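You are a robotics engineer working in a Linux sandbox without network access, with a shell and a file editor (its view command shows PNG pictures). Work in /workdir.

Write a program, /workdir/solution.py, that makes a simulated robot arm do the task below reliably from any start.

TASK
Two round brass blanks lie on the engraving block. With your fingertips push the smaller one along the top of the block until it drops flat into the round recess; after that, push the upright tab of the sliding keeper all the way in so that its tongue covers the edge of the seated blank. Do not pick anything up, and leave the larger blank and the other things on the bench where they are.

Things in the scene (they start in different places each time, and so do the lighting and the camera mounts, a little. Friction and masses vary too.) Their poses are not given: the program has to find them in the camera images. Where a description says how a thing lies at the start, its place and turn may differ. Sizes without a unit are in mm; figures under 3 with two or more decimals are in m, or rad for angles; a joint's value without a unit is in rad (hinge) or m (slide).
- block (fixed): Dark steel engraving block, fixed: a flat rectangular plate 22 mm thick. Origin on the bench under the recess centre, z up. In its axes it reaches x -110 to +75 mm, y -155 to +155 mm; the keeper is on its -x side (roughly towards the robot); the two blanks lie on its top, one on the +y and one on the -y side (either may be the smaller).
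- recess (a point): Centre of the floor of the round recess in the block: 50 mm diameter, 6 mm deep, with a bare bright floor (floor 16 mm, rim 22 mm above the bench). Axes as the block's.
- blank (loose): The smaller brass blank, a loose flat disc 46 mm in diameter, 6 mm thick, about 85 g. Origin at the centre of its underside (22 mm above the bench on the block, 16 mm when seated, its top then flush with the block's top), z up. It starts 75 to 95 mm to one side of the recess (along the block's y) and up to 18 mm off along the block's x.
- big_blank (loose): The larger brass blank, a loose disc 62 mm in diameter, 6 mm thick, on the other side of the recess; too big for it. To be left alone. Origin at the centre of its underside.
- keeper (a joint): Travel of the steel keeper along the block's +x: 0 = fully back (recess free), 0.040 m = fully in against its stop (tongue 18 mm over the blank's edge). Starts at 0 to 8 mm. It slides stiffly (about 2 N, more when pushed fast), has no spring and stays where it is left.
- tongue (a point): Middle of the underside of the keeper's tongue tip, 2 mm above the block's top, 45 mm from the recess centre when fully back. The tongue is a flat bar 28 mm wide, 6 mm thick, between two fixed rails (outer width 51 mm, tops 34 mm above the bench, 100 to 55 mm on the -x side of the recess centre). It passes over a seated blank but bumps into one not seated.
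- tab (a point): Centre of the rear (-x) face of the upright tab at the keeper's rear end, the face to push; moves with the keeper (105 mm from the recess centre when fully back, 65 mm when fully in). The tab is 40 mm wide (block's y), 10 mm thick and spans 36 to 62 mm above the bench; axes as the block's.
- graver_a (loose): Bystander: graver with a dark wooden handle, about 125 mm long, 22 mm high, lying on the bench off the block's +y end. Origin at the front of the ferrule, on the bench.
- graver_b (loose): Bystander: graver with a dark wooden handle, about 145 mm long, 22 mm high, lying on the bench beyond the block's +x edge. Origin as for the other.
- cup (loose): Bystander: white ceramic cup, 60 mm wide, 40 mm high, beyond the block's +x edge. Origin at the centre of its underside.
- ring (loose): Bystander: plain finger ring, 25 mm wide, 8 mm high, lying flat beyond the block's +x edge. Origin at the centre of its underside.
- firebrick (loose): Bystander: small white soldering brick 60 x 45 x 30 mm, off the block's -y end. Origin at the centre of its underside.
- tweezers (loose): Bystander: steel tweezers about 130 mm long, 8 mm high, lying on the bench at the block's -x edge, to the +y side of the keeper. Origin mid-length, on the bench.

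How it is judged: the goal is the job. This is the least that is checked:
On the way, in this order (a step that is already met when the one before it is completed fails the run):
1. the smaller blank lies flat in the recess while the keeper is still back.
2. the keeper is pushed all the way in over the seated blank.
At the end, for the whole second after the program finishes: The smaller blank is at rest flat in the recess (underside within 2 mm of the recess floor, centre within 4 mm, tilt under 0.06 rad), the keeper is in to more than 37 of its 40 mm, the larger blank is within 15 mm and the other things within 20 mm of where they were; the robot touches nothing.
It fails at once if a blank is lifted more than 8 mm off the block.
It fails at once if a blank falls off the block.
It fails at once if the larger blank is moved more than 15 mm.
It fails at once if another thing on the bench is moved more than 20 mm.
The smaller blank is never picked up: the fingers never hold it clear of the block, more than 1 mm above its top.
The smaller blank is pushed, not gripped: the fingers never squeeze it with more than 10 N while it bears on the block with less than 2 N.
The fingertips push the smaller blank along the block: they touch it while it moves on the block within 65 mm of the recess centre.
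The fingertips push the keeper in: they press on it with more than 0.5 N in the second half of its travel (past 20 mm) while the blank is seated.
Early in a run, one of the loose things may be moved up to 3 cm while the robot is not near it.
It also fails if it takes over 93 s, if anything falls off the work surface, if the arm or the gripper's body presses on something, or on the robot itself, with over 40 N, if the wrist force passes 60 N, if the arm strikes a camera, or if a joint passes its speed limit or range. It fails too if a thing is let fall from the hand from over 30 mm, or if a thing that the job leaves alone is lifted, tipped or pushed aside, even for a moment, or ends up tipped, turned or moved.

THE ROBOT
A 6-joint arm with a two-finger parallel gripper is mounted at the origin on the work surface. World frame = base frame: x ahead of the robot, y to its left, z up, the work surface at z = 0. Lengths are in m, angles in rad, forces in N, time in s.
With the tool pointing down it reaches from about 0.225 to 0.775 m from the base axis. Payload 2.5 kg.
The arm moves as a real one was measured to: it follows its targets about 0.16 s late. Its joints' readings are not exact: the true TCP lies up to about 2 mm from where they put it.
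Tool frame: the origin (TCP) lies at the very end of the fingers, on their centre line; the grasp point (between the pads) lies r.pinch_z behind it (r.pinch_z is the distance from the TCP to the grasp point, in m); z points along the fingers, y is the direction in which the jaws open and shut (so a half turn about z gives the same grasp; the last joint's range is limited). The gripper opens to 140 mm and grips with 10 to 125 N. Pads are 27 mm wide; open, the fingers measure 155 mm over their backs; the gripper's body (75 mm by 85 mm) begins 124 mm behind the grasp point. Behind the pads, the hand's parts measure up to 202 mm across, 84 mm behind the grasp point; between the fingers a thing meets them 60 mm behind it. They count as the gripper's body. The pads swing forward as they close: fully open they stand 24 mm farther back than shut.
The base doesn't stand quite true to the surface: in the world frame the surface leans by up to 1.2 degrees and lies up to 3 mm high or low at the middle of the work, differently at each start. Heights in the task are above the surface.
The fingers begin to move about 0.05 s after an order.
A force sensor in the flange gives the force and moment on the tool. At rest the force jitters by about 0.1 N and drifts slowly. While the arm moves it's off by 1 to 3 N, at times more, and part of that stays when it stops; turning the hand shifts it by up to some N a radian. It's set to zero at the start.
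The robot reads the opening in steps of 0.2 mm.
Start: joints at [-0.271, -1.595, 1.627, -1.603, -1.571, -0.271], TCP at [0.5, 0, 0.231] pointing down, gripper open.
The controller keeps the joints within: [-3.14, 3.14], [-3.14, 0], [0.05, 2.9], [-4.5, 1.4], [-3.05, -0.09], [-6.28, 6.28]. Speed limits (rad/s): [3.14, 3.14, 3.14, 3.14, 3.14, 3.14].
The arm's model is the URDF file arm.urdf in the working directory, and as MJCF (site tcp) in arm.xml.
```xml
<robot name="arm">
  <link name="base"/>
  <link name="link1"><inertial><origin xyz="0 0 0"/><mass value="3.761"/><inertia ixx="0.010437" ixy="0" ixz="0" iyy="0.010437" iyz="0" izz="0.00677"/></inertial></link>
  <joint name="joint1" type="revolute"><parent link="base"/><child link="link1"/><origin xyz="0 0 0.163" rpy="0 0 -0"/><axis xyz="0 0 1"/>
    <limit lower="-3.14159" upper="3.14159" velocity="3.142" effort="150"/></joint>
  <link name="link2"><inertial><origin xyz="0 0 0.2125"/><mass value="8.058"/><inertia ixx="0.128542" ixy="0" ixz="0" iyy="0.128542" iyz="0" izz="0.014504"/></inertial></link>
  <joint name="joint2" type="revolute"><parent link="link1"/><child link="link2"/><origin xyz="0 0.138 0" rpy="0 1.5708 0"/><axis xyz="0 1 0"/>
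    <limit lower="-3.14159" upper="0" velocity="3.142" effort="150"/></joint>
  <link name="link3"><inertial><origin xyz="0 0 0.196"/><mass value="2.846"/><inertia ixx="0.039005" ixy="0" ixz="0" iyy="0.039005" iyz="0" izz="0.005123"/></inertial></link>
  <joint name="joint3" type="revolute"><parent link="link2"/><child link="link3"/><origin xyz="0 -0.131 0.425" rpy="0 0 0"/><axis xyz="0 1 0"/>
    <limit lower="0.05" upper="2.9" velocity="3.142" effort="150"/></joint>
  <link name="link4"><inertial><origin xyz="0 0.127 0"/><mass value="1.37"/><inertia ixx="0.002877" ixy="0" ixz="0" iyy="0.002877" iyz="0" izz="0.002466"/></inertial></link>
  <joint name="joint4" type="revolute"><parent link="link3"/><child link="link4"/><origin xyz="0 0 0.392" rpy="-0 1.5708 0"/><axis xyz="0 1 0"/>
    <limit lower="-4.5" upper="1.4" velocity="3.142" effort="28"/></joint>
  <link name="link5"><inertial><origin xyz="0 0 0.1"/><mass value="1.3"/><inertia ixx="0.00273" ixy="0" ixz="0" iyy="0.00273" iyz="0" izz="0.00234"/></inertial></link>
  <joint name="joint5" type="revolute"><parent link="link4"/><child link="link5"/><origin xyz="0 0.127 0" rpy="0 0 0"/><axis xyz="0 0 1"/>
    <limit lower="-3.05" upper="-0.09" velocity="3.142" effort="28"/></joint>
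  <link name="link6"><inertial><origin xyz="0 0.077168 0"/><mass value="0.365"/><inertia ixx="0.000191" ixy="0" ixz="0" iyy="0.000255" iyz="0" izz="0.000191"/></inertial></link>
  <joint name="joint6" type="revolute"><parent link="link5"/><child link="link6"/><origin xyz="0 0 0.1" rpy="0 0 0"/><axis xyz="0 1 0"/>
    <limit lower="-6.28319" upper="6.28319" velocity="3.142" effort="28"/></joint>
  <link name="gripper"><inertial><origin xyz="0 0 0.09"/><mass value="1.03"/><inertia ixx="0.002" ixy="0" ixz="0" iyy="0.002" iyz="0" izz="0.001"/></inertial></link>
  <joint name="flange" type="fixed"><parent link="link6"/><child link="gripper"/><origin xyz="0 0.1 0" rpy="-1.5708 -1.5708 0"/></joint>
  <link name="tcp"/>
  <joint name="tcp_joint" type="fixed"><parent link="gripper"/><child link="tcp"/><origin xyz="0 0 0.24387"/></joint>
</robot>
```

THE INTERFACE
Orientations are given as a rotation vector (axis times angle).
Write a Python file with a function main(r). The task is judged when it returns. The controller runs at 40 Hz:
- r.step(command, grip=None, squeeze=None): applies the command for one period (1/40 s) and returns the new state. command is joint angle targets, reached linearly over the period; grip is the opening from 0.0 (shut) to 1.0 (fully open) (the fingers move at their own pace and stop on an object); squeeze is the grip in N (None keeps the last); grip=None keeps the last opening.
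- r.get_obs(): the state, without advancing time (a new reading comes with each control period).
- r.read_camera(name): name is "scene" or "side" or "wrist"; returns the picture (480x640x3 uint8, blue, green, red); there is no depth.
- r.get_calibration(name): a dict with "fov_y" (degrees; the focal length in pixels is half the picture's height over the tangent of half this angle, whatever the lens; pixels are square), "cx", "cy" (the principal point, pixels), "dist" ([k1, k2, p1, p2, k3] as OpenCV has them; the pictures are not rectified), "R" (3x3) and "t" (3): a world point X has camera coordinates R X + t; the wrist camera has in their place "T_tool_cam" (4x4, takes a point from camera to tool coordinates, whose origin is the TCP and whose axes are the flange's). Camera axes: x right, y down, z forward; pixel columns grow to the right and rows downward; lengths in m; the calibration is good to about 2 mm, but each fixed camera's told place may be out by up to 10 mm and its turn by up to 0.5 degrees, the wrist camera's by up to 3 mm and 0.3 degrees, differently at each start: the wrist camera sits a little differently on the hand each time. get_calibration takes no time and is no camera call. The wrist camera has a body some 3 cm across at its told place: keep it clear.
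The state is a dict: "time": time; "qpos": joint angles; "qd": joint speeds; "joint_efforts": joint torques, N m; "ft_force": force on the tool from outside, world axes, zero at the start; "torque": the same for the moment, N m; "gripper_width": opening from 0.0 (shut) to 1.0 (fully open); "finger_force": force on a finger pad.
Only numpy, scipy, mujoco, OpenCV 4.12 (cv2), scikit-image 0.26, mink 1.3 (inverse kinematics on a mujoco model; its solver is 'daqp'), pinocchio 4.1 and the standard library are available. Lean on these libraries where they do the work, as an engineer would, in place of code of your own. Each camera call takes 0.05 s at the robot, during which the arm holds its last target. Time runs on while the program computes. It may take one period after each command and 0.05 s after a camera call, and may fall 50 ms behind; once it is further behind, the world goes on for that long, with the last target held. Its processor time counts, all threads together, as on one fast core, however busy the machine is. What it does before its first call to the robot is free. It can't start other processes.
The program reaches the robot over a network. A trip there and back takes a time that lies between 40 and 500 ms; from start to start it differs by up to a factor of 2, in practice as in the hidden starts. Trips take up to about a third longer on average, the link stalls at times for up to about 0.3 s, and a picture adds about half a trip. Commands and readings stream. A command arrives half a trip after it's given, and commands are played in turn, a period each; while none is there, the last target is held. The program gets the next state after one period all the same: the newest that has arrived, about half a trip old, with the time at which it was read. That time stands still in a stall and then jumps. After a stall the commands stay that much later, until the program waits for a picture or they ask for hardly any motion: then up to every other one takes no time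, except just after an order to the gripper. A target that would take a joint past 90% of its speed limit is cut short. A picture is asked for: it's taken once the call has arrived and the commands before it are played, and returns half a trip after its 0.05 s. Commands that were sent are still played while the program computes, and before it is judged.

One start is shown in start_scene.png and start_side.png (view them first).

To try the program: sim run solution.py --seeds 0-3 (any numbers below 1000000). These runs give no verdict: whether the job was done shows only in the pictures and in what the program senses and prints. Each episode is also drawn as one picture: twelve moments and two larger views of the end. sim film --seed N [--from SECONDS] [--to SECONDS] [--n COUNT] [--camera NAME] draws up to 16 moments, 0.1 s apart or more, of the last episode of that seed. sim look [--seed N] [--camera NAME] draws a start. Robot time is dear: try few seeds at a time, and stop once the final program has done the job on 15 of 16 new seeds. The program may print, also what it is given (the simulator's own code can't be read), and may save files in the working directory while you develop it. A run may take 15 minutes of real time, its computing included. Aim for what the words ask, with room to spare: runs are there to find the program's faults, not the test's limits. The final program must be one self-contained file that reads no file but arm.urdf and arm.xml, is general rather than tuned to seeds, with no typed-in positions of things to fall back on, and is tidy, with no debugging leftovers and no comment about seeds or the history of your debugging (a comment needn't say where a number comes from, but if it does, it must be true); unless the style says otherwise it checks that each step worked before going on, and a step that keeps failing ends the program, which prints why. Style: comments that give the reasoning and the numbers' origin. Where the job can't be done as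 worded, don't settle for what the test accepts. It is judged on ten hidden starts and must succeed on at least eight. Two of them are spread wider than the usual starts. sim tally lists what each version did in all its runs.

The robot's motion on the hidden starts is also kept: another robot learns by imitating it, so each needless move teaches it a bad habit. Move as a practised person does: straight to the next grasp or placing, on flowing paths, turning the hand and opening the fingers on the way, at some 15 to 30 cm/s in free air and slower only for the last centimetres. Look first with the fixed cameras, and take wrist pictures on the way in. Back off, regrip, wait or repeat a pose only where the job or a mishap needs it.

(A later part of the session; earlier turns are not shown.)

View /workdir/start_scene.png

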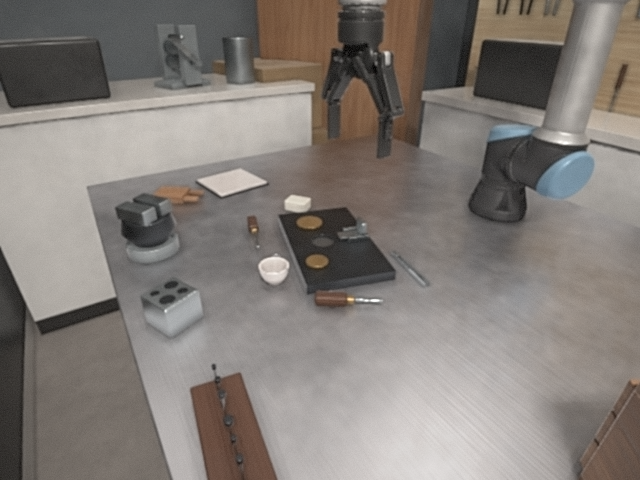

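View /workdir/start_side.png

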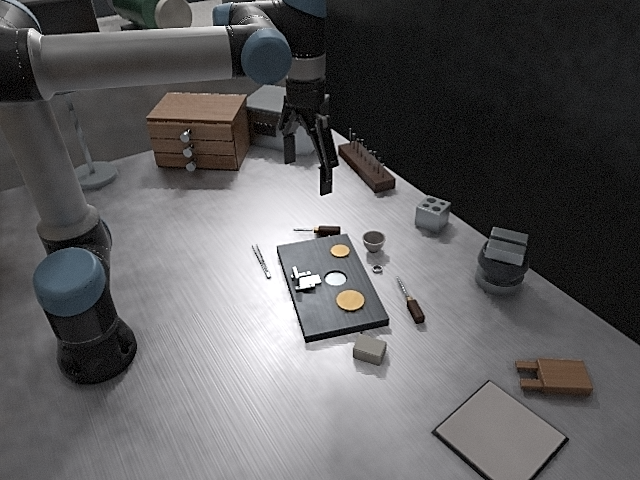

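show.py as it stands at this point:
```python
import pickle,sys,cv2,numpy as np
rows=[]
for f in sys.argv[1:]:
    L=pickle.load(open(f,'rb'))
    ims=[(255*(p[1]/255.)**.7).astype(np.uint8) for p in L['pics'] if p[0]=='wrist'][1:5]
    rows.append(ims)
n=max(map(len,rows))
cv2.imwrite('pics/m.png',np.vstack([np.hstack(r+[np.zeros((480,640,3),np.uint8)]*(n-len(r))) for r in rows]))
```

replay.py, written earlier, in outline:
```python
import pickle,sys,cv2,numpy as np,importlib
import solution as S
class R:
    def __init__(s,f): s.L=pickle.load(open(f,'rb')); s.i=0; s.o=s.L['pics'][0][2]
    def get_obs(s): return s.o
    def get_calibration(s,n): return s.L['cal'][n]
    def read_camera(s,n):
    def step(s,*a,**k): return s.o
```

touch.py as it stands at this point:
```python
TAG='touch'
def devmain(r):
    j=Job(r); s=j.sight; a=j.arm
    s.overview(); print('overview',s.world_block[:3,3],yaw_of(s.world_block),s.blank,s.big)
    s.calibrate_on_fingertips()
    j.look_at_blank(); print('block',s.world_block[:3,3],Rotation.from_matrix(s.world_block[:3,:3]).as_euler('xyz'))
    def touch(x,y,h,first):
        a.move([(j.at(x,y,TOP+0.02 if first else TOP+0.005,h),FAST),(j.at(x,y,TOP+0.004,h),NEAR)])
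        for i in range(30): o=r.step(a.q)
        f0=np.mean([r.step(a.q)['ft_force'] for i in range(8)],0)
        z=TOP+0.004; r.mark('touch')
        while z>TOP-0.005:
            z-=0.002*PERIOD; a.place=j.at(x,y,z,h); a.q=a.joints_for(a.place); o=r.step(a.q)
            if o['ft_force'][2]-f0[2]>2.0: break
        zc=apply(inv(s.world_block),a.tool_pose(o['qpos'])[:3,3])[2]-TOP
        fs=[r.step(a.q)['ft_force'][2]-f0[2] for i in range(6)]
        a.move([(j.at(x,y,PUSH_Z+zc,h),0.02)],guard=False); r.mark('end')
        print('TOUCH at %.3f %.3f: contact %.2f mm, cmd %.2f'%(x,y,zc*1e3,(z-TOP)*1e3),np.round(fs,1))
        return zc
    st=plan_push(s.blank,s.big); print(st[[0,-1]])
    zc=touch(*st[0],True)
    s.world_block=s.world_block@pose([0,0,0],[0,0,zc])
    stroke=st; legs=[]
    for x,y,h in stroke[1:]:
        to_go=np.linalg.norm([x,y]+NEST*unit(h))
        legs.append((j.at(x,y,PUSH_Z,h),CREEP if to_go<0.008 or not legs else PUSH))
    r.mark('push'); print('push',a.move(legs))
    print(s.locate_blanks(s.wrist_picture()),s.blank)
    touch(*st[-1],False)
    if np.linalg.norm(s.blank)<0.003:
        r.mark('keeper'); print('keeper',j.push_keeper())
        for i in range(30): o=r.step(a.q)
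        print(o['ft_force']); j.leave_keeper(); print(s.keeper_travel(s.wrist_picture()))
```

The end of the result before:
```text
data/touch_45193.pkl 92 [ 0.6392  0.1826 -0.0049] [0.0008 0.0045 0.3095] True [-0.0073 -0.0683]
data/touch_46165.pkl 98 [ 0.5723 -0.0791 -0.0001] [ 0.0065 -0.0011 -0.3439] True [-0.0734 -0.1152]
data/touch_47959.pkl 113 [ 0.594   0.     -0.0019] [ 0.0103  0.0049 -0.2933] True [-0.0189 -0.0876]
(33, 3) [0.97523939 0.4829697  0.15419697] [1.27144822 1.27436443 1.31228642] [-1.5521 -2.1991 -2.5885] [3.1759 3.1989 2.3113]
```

```bash
cd /workdir; sed -i 's/^TIP = .*/TIP = np.array([0.0127, 0.0706, -0.024])/' solution.py
python3 - <<'EOF'
s=open('touch.py').read()
s=s.replace("""        fs=[r.step(a.q)['ft_force'][2]-f0[2] for i in range(6)]
        a.move([(j.at(x,y,PUSH_Z+zc,h),0.02)],guard=False); r.mark('end')
""","""        r.mark('contact',a.tool_pose(o['qpos']),o['ft_force'][2]-f0[2])
        a.move([(j.at(x,y,PUSH_Z+zc,h),0.02)],guard=False)
        fs=[r.step(a.q)['ft_force'][2]-f0[2] for i in range(28)][-1:]
""").replace("z=TOP+0.004; r.mark","z=TOP+0.004; r.mark").replace("z-=0.002*PERIOD","z-=0.0015*PERIOD").replace("TAG='touch'","TAG='tb'")
s=s.replace("st=plan_push(s.blank,s.big); print(st[[0,-1]])","st=plan_push(s.blank,s.big)")
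open('touch.py','w').write(s)
EOF
cat solution.py rec.py touch.py > dev_touch.py; sim run dev_touch.py --seeds 1,4,5,8,21
```

```text
seed 1: ran (23.37 s, 0.17 s of it while the program computed)
  peaks (forces smoothed over 0.04 s; joint_speed as a share of its limit): {'wrist_N': 10.69, 'joint_speed': 0.43}
  printed:
    overview [0.652 0.2   0.   ] 0.31415926535897926 [-0.012  -0.0728] [-0.0109  0.0743]
    edges 92 True [-0.0073 -0.0683] [-0.0109  0.0743]
    block [ 0.6394  0.1818 -0.0049] [0.0008 0.0045 0.3095]
    TOUCH at -0.011 -0.105: contact 2.11 mm, cmd 1.26 [-0.5]
    push True
    True [0.0022 0.0019]
    TOUCH at -0.003 -0.031: contact 0.15 mm, cmd -0.72 [0.2]
    keeper True
    [-2.5972  8.0882 -0.1751]
    0.04019999999999985
    key 45193
seed 4: ran (24.42 s, 0.16 s of it while the program computed)
  peaks (forces smoothed over 0.04 s; joint_speed as a share of its limit): {'wrist_N': 16.1, 'joint_speed': 0.48}
  printed:
    overview [0.552 0.1   0.   ] -0.29670597283903605 [-0.0184 -0.0883] [0.0022 0.0919]
    edges 79 True [-0.0165 -0.0931] [0.0022 0.0919]
    block [0.5605 0.1115 0.0012] [-0.0098  0.0167 -0.2971]
    TOUCH at -0.023 -0.129: contact -0.00 mm, cmd -0.84 [-0.5]
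    push True
    True [-0.0006  0.0016]
    TOUCH at -0.005 -0.030: contact 0.37 mm, cmd -0.42 [-0.5]
    keeper True
    [-7.3471  1.1291  9.4931]
    0.03939999999999985
    key 43518
seed 5: ran (25.77 s, 0.12 s of it while the program computed)
  peaks (forces smoothed over 0.04 s; joint_speed as a share of its limit): {'wrist_N': 9.16, 'joint_speed': 0.56}
  printed:
    overview [0.612 0.14  0.   ] -0.13962634015954634 [0.0299 0.1113] [-0.0166 -0.0787]
    edges 94 True [0.0304 0.1174] [-0.0166 -0.0787]
    block [0.6062 0.1402 0.0007] [ 0.0135  0.0002 -0.1689]
    TOUCH at 0.040 0.153: contact -0.15 mm, cmd -0.99 [-0.4]
    push True
    True [ 0.0019 -0.0007]
    TOUCH at 0.008 0.030: contact -0.05 mm, cmd -0.80 [0.7]
    keeper True
    [ 2.1005 -0.4174  0.7046]
    0.03959999999999985
    key 49793
seed 8: ran (20.35 s, 0.15 s of it while the program computed)
  peaks (forces smoothed over 0.04 s; joint_speed as a share of its limit): {'wrist_N': 22.58, 'joint_speed': 0.27}
  printed:
    overview [0.552 0.096 0.   ] 0.20943951023931948 [-0.067   0.0866] [-0.0149 -0.0832]
    edges 107 True [-0.0701  0.0839] [-0.0149 -0.0832]
    block [ 0.5401  0.0934 -0.0034] [ 0.0059 -0.0004  0.1802]
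    TOUCH at -0.097 0.109: contact 2.13 mm, cmd 1.19 [-0.1]
    push True
    True [ 0.003  -0.0015]
    TOUCH at -0.008 0.030: contact -0.20 mm, cmd -1.14 [0.1]
    key 45886
seed 21: ran (26.34 s, 0.13 s of it while the program computed)
  peaks (forces smoothed over 0.04 s; joint_speed as a share of its limit): {'wrist_N': 12.97, 'joint_speed': 0.57}
  printed:
    overview [0.572 0.112 0.   ] -0.29670597283903605 [0.0001 0.0515] [ 0.0145 -0.0754]
    edges 103 True [0.0042 0.0425] [ 0.0145 -0.0754]
    block [0.5742 0.1244 0.0011] [-0.015  -0.0236 -0.303 ]
    TOUCH at 0.008 0.079: contact -1.70 mm, cmd -2.67 [-0.6]
    push True
    True [ 0.0015 -0.0012]
    TOUCH at 0.003 0.031: contact 0.16 mm, cmd -0.76 [0.3]
    keeper True
    [-2.9201 -0.6176 -1.4476]
    0.03919999999999985
    key 45684
seed 1 drawn, picture: /workdir/pics/film_11_1.png
seed 4 drawn, picture: /workdir/pics/film_11_4.png
seed 5 drawn, picture: /workdir/pics/film_11_5.png
seed 8 drawn, picture: /workdir/pics/film_11_8.png
seed 21 drawn, picture: /workdir/pics/film_11_21.png
5 run
```

```bash
cd /workdir; python3 show.py data/tb_45193.pkl data/tb_43518.pkl data/tb_45886.pkl data/tb_45684.pkl
```

View /workdir/pics/m.png

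View /workdir/pics/film_11_4.png

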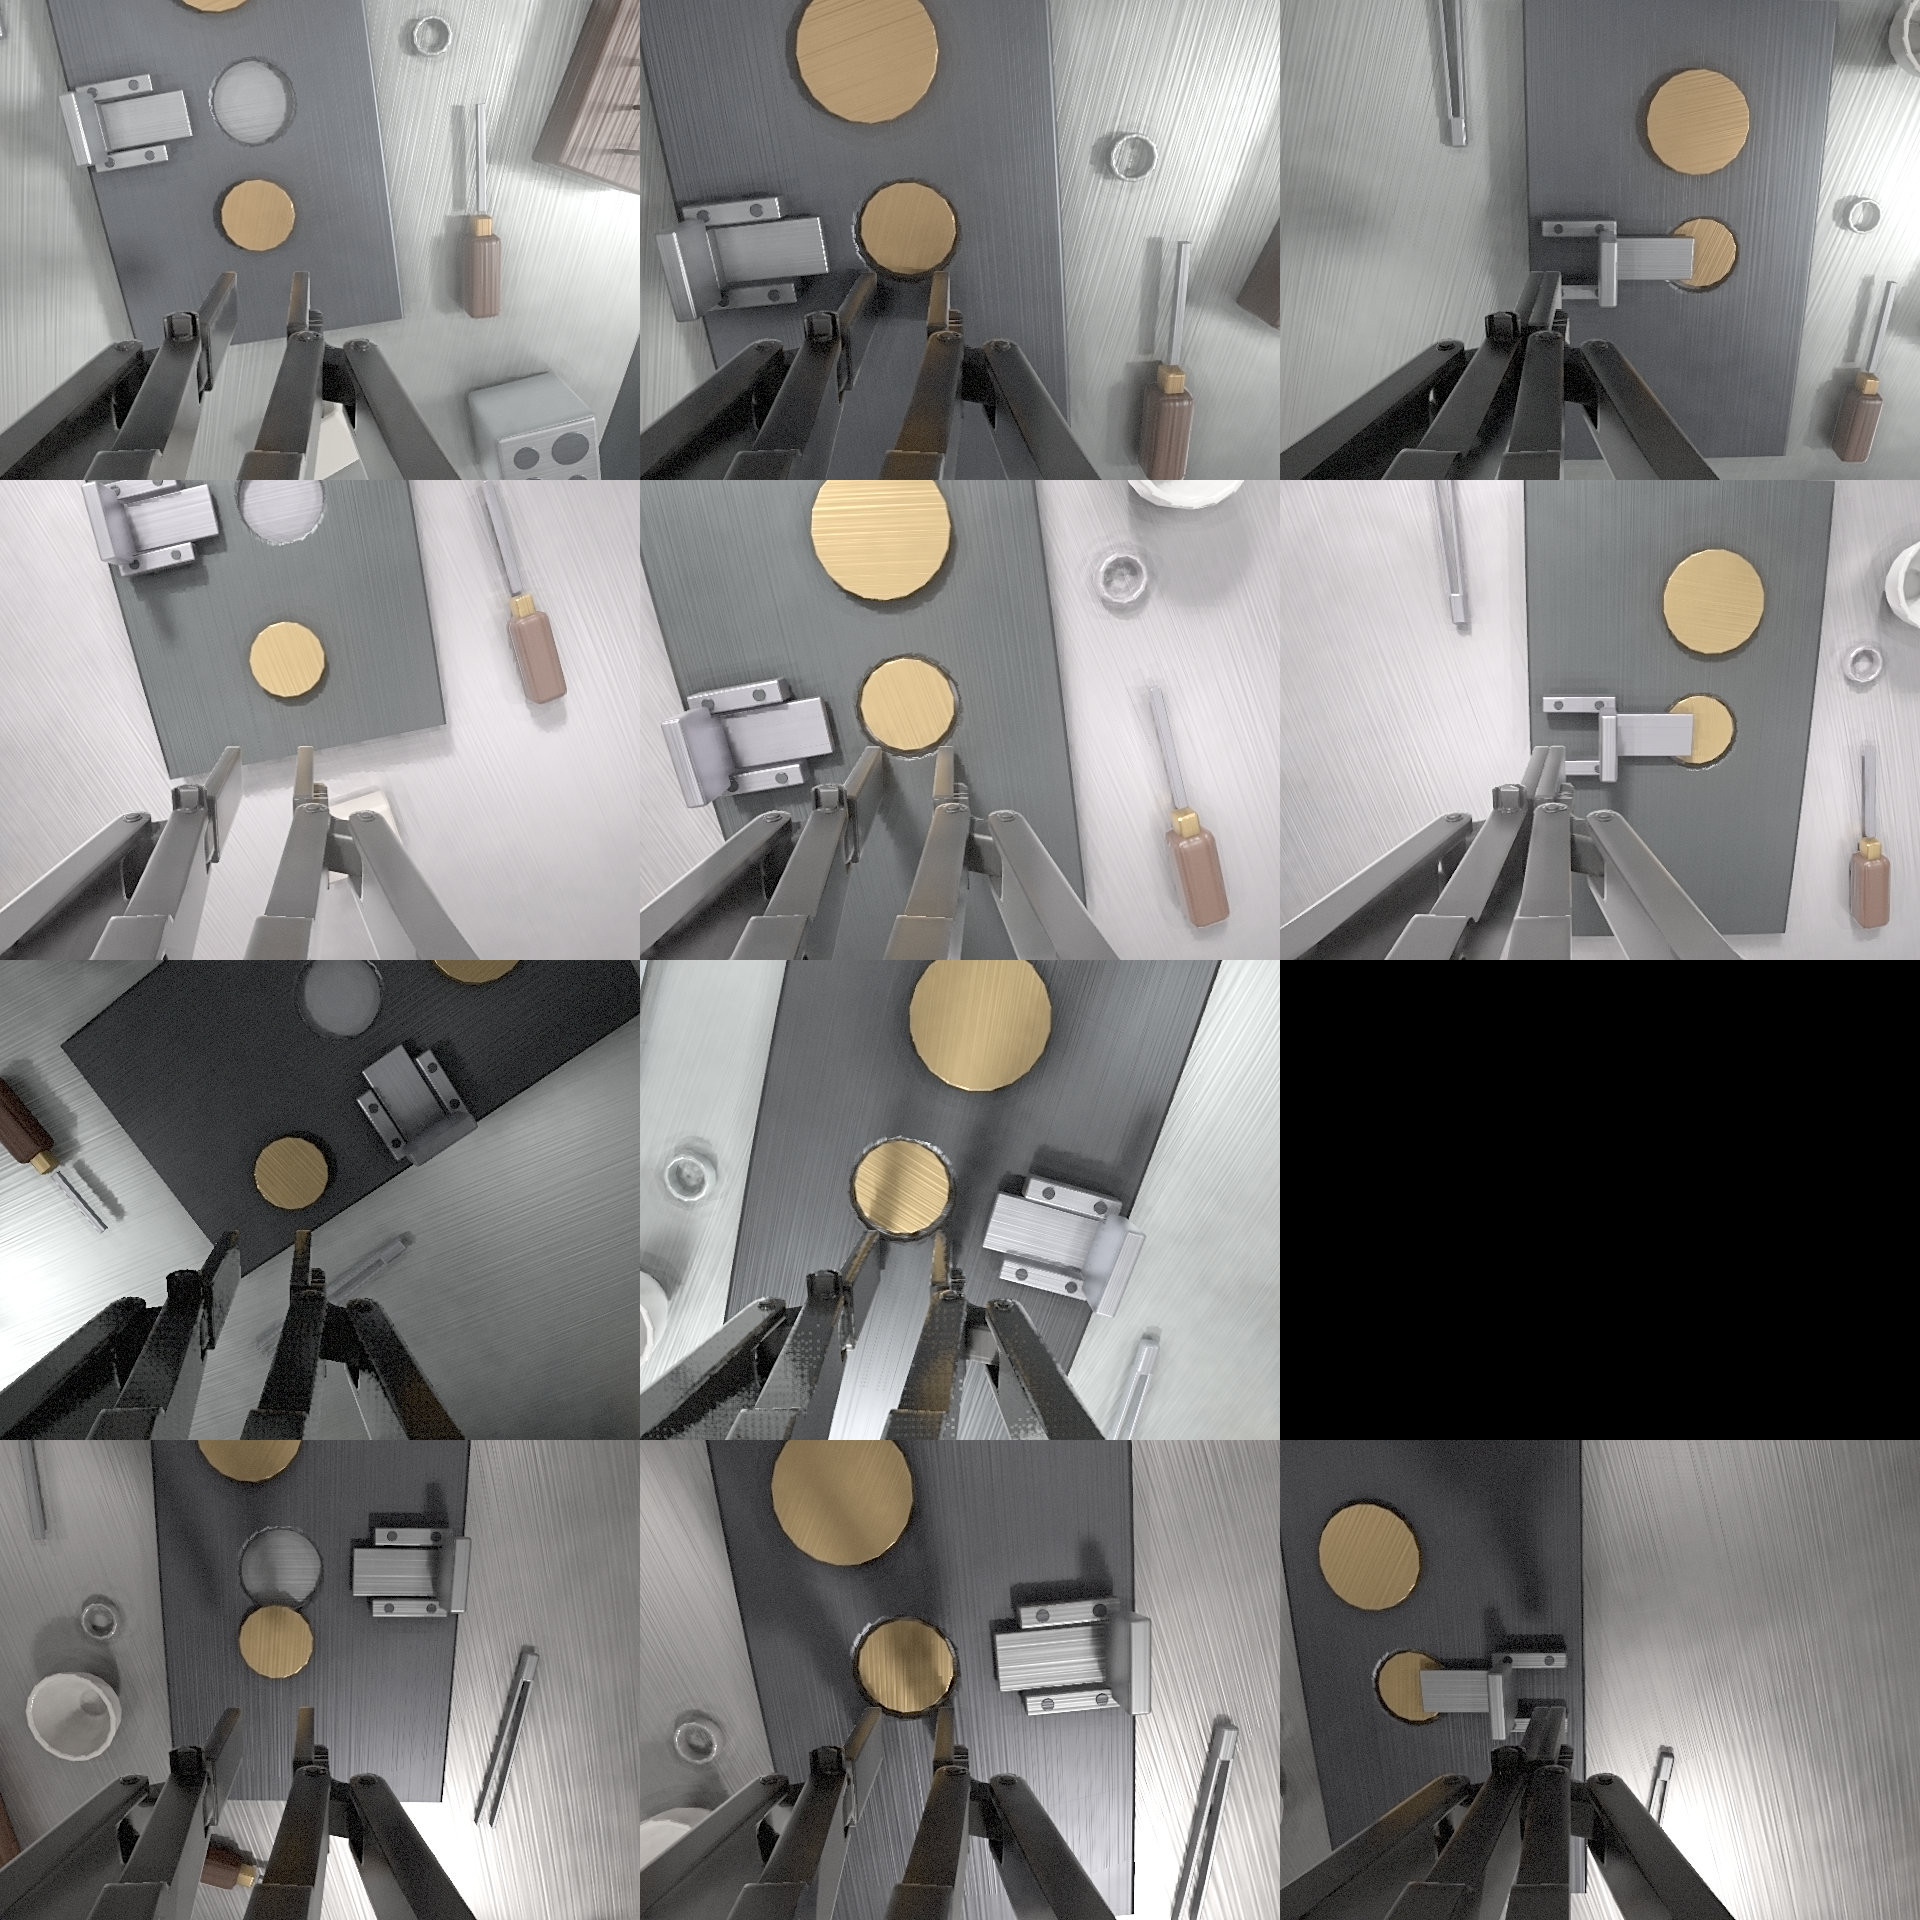

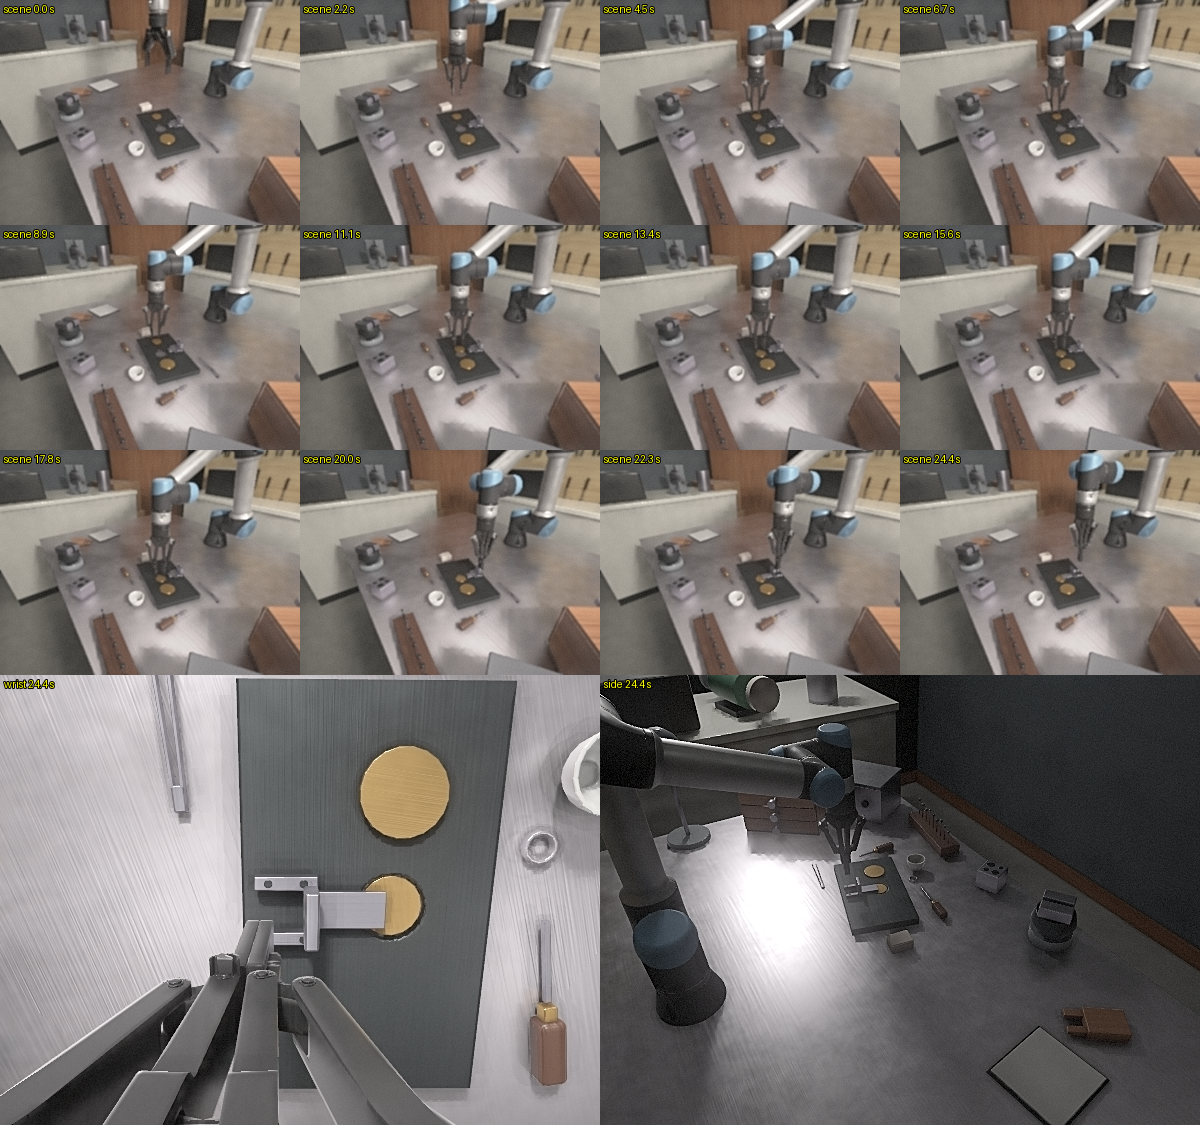

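```bash
cd /workdir; cat > t7.py <<'EOF'
from replay import *
import glob
from scipy.spatial.transform import Rotation
def truth(r,j):
    L=r.L; out=[]
    for m in L['marks']:
        if m[1]=='touch':
            f0=np.mean([o['ft_force'][2] for q,o in L['steps'][m[0]-8:m[0]]])
            for q,o in L['steps'][m[0]:m[0]+300]:
                if o['ft_force'][2]-f0>2: out.append(j.arm.tool_pose(o['qpos'])[:3,3]); break
    return out
FILES=sorted(glob.glob('data/tb*'))+['data/touch_46165.pkl','data/touch_47959.pkl']
if __name__=='__main__':
  for f in FILES:
    r=R(f); j=S.Job(r); s=j.sight; s.overview(); told=S.inv(s.cam_tool); s.calibrate_on_fingertips(); P=truth(r,j)
    print(f,'mount',(S.inv(s.cam_tool)-told)[:3,3]*1e3)
    pics=[s.first]+[s.wrist_picture() for _ in range(len(r.L['pics'])-2)]
    s.locate_block(pics[1]); B=s.world_block
    for i,p in enumerate(pics):
        s.world_block=B; n=s.locate_block(p)
        print('   W',i,n,(s.world_block[:3,3]*1e3).round(1),np.degrees(Rotation.from_matrix(s.world_block[:3,:3]).as_euler('xyz')).round(2),'err',np.round([(S.apply(S.inv(s.world_block),x)[2]-S.TOP)*1e3 for x in P],2))
  r=R(FILES[0]); L=r.L; k=L['pics'][2][3]
  qf=L['steps'][k-1][0]; pf=j.arm.tool_pose(qf)[:3,3]
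  for q,o in L['steps'][k-26:k]: print(round(o['time'],3),(j.arm.tool_pose(q)[:3,3]-pf)*1e3,(j.arm.tool_pose(o['qpos'])[:3,3]-pf)*1e3)
  o=L['pics'][2][2]; print(o['time'],(j.arm.tool_pose(o['qpos'])[:3,3]-pf)*1e3)
EOF
python3 t7.py
```

```text
data/tb_43518.pkl mount [-0.7074  0.3373 -2.6117]
   W 0 127 [555.8  95.2   4.3] [ -0.74  -0.1  -17.25] err [-2.94 -2.59]
   W 1 80 [560.5 111.5   1.1] [ -0.58   0.96 -17.02] err [-0.02  0.37]
   W 2 57 [560.7 112.8   2.5] [ -0.56   0.36 -17.25] err [-1.1  -0.93]
   W 3 89 [560.2 111.5   1.8] [ -0.53  -0.06 -17.25] err [-0.17 -0.16]
data/tb_45193.pkl mount [1.1799 2.4719 0.2902]
   W 0 19 [641.3 179.3  -0.8] [ 0.06 -0.03 16.79] err [-1.89 -1.8 ]
   W 1 92 [639.4 181.8  -4.8] [ 0.04  0.26 17.73] err [2.11 2.26]
   W 2 61 [634.8 194.4  -3.2] [-0.13 -0.05 17.45] err [0.15 0.48]
   W 3 88 [639.8 181.7  -1.9] [ 0.06  0.05 17.45] err [-0.78 -0.68]
data/tb_45684.pkl mount [-0.9557  0.066  -0.2607]
   W 0 128 [571.5 103.6   2.8] [ -1.31  -0.4  -17.03] err [-2.23 -2.53]
   W 1 103 [574.2 124.4   1.1] [ -0.86  -1.36 -17.36] err [-1.71 -1.55]
   W 2 72 [574.6 122.8   0.7] [ -1.01   0.3  -17.1 ] err [-0.88 -0.98]
   W 3 31 [577.6 132.6  -0.2] [  0.05   0.   -16.37] err [-1.54 -0.72]
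data/tb_45886.pkl mount [0.6408 1.1915 0.2807]
   W 0 192 [543.4  92.2  -1.8] [-0.5   0.63 10.8 ] err [1.02 0.68]
   W 1 107 [540.1  93.4  -3.4] [ 0.35 -0.03 10.32] err [2.13 1.94]
   W 2 62 [542.2  93.3  -0.4] [-0.01  0.29 10.73] err [-0.71 -0.9 ]
data/tb_49793.pkl mount [-2.339  -0.3774 -1.0108]
   W 0 96 [609.3 135.8   0.1] [ 0.52 -0.03 -9.35] err [1.15 0.58]
   W 1 94 [606.2 140.2   0.7] [ 0.78  0.01 -9.68] err [-0.16 -0.21]
   W 2 83 [607.7 138.1   0.5] [ 0.84  0.57 -9.34] err [0.28 0.04]
   W 3 42 [607.7 136.3   0.1] [ 0.07 -0.03 -9.88] err [2.35 0.81]
data/touch_46165.pkl mount [ 0.8448 -0.3498  0.7381]
   W 0 197 [571.1 -77.9   0.3] [  0.67   0.41 -19.91] err [0.45 0.45]
   W 1 98 [571.6 -79.5  -0.1] [  0.38  -0.07 -19.71] err [0.87 0.75]
   W 2 65 [572.2 -79.1   0.2] [  0.28   0.27 -19.84] err [-0.23  0.35]
data/touch_47959.pkl mount [ 1.867  -0.1937 -0.6067]
   W 0 210 [592.3  -1.4  -1.5] [ -0.01   0.37 -16.97] err [-2.05 -0.63]
   W 1 112 [593.6  -0.7  -1.9] [  0.59   0.28 -16.81] err [-0.27  0.13]
   W 2 62 [593.8  -0.8  -2. ] [  0.71   0.76 -17.08] err [-0.19  0.17]
1.65 [ 2.8877  3.5611 42.3433] [  8.7537  10.4335 124.9528]
1.65 [ 2.5665  3.165  37.6331] [  8.7537  10.4335 124.9528]
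1.667 [ 2.2459  2.7697 32.9324] [  8.6587  10.2743 123.1776]
1.692 [ 1.9285  2.3782 28.2778] [  8.4866  10.0168 120.1724]
1.75 [ 1.6188  1.9963 23.737 ] [  7.9487   9.3011 111.779 ]
1.775 [ 1.323   1.6315 19.3997] [  7.675    8.9654 107.7526]
1.8 [ 1.0479  1.2923 15.3657] [  7.3576   8.6322 103.6541]
1.825 [ 0.8     0.9866 11.7311] [ 7.0659  8.2947 99.5355]
1.85 [0.5848 0.7212 8.5755] [ 6.7953  7.9413 95.3499]
1.875 [0.4059 0.5005 5.9514] [ 6.5227  7.571  91.0562]
1.9 [0.2644 0.326  3.8767] [ 6.2385  7.1985 86.6725]
1.917 [0.1591 0.1962 2.3326] [ 6.0394  6.9452 83.6937]
1.933 [0.0863 0.1065 1.2662] [ 5.841   6.6919 80.6934]
1.958 [0.0407 0.0502 0.5973] [ 5.5397  6.3074 76.1433]
2.008 [0.0157 0.0193 0.2295] [ 4.9113  5.5254 66.9107]
2.025 [0.0043 0.0053 0.0633] [ 4.7049  5.268  63.8107]
2.033 [0.0006 0.0008 0.0092] [ 4.5948  5.1409 62.2551]
2.058 [0. 0. 0.] [ 4.2806  4.7444 57.5615]
2.083 [0. 0. 0.] [ 3.9592  4.3548 52.8474]
2.092 [0. 0. 0.] [ 3.8521  4.2256 51.2949]
2.117 [0. 0. 0.] [ 3.5328  3.8275 46.6216]
2.175 [0. 0. 0.] [ 2.7757  2.9223 35.8172]
2.2 [0. 0. 0.] [ 2.4419  2.5525 31.3183]
2.225 [0. 0. 0.] [ 2.0879  2.2132 27.0185]
2.25 [0. 0. 0.] [ 1.7508  1.8931 23.0155]
2.275 [0. 0. 0.] [ 1.4522  1.5974 19.3163]
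2.8167 [-0.0017  0.0006  0.0317]
```

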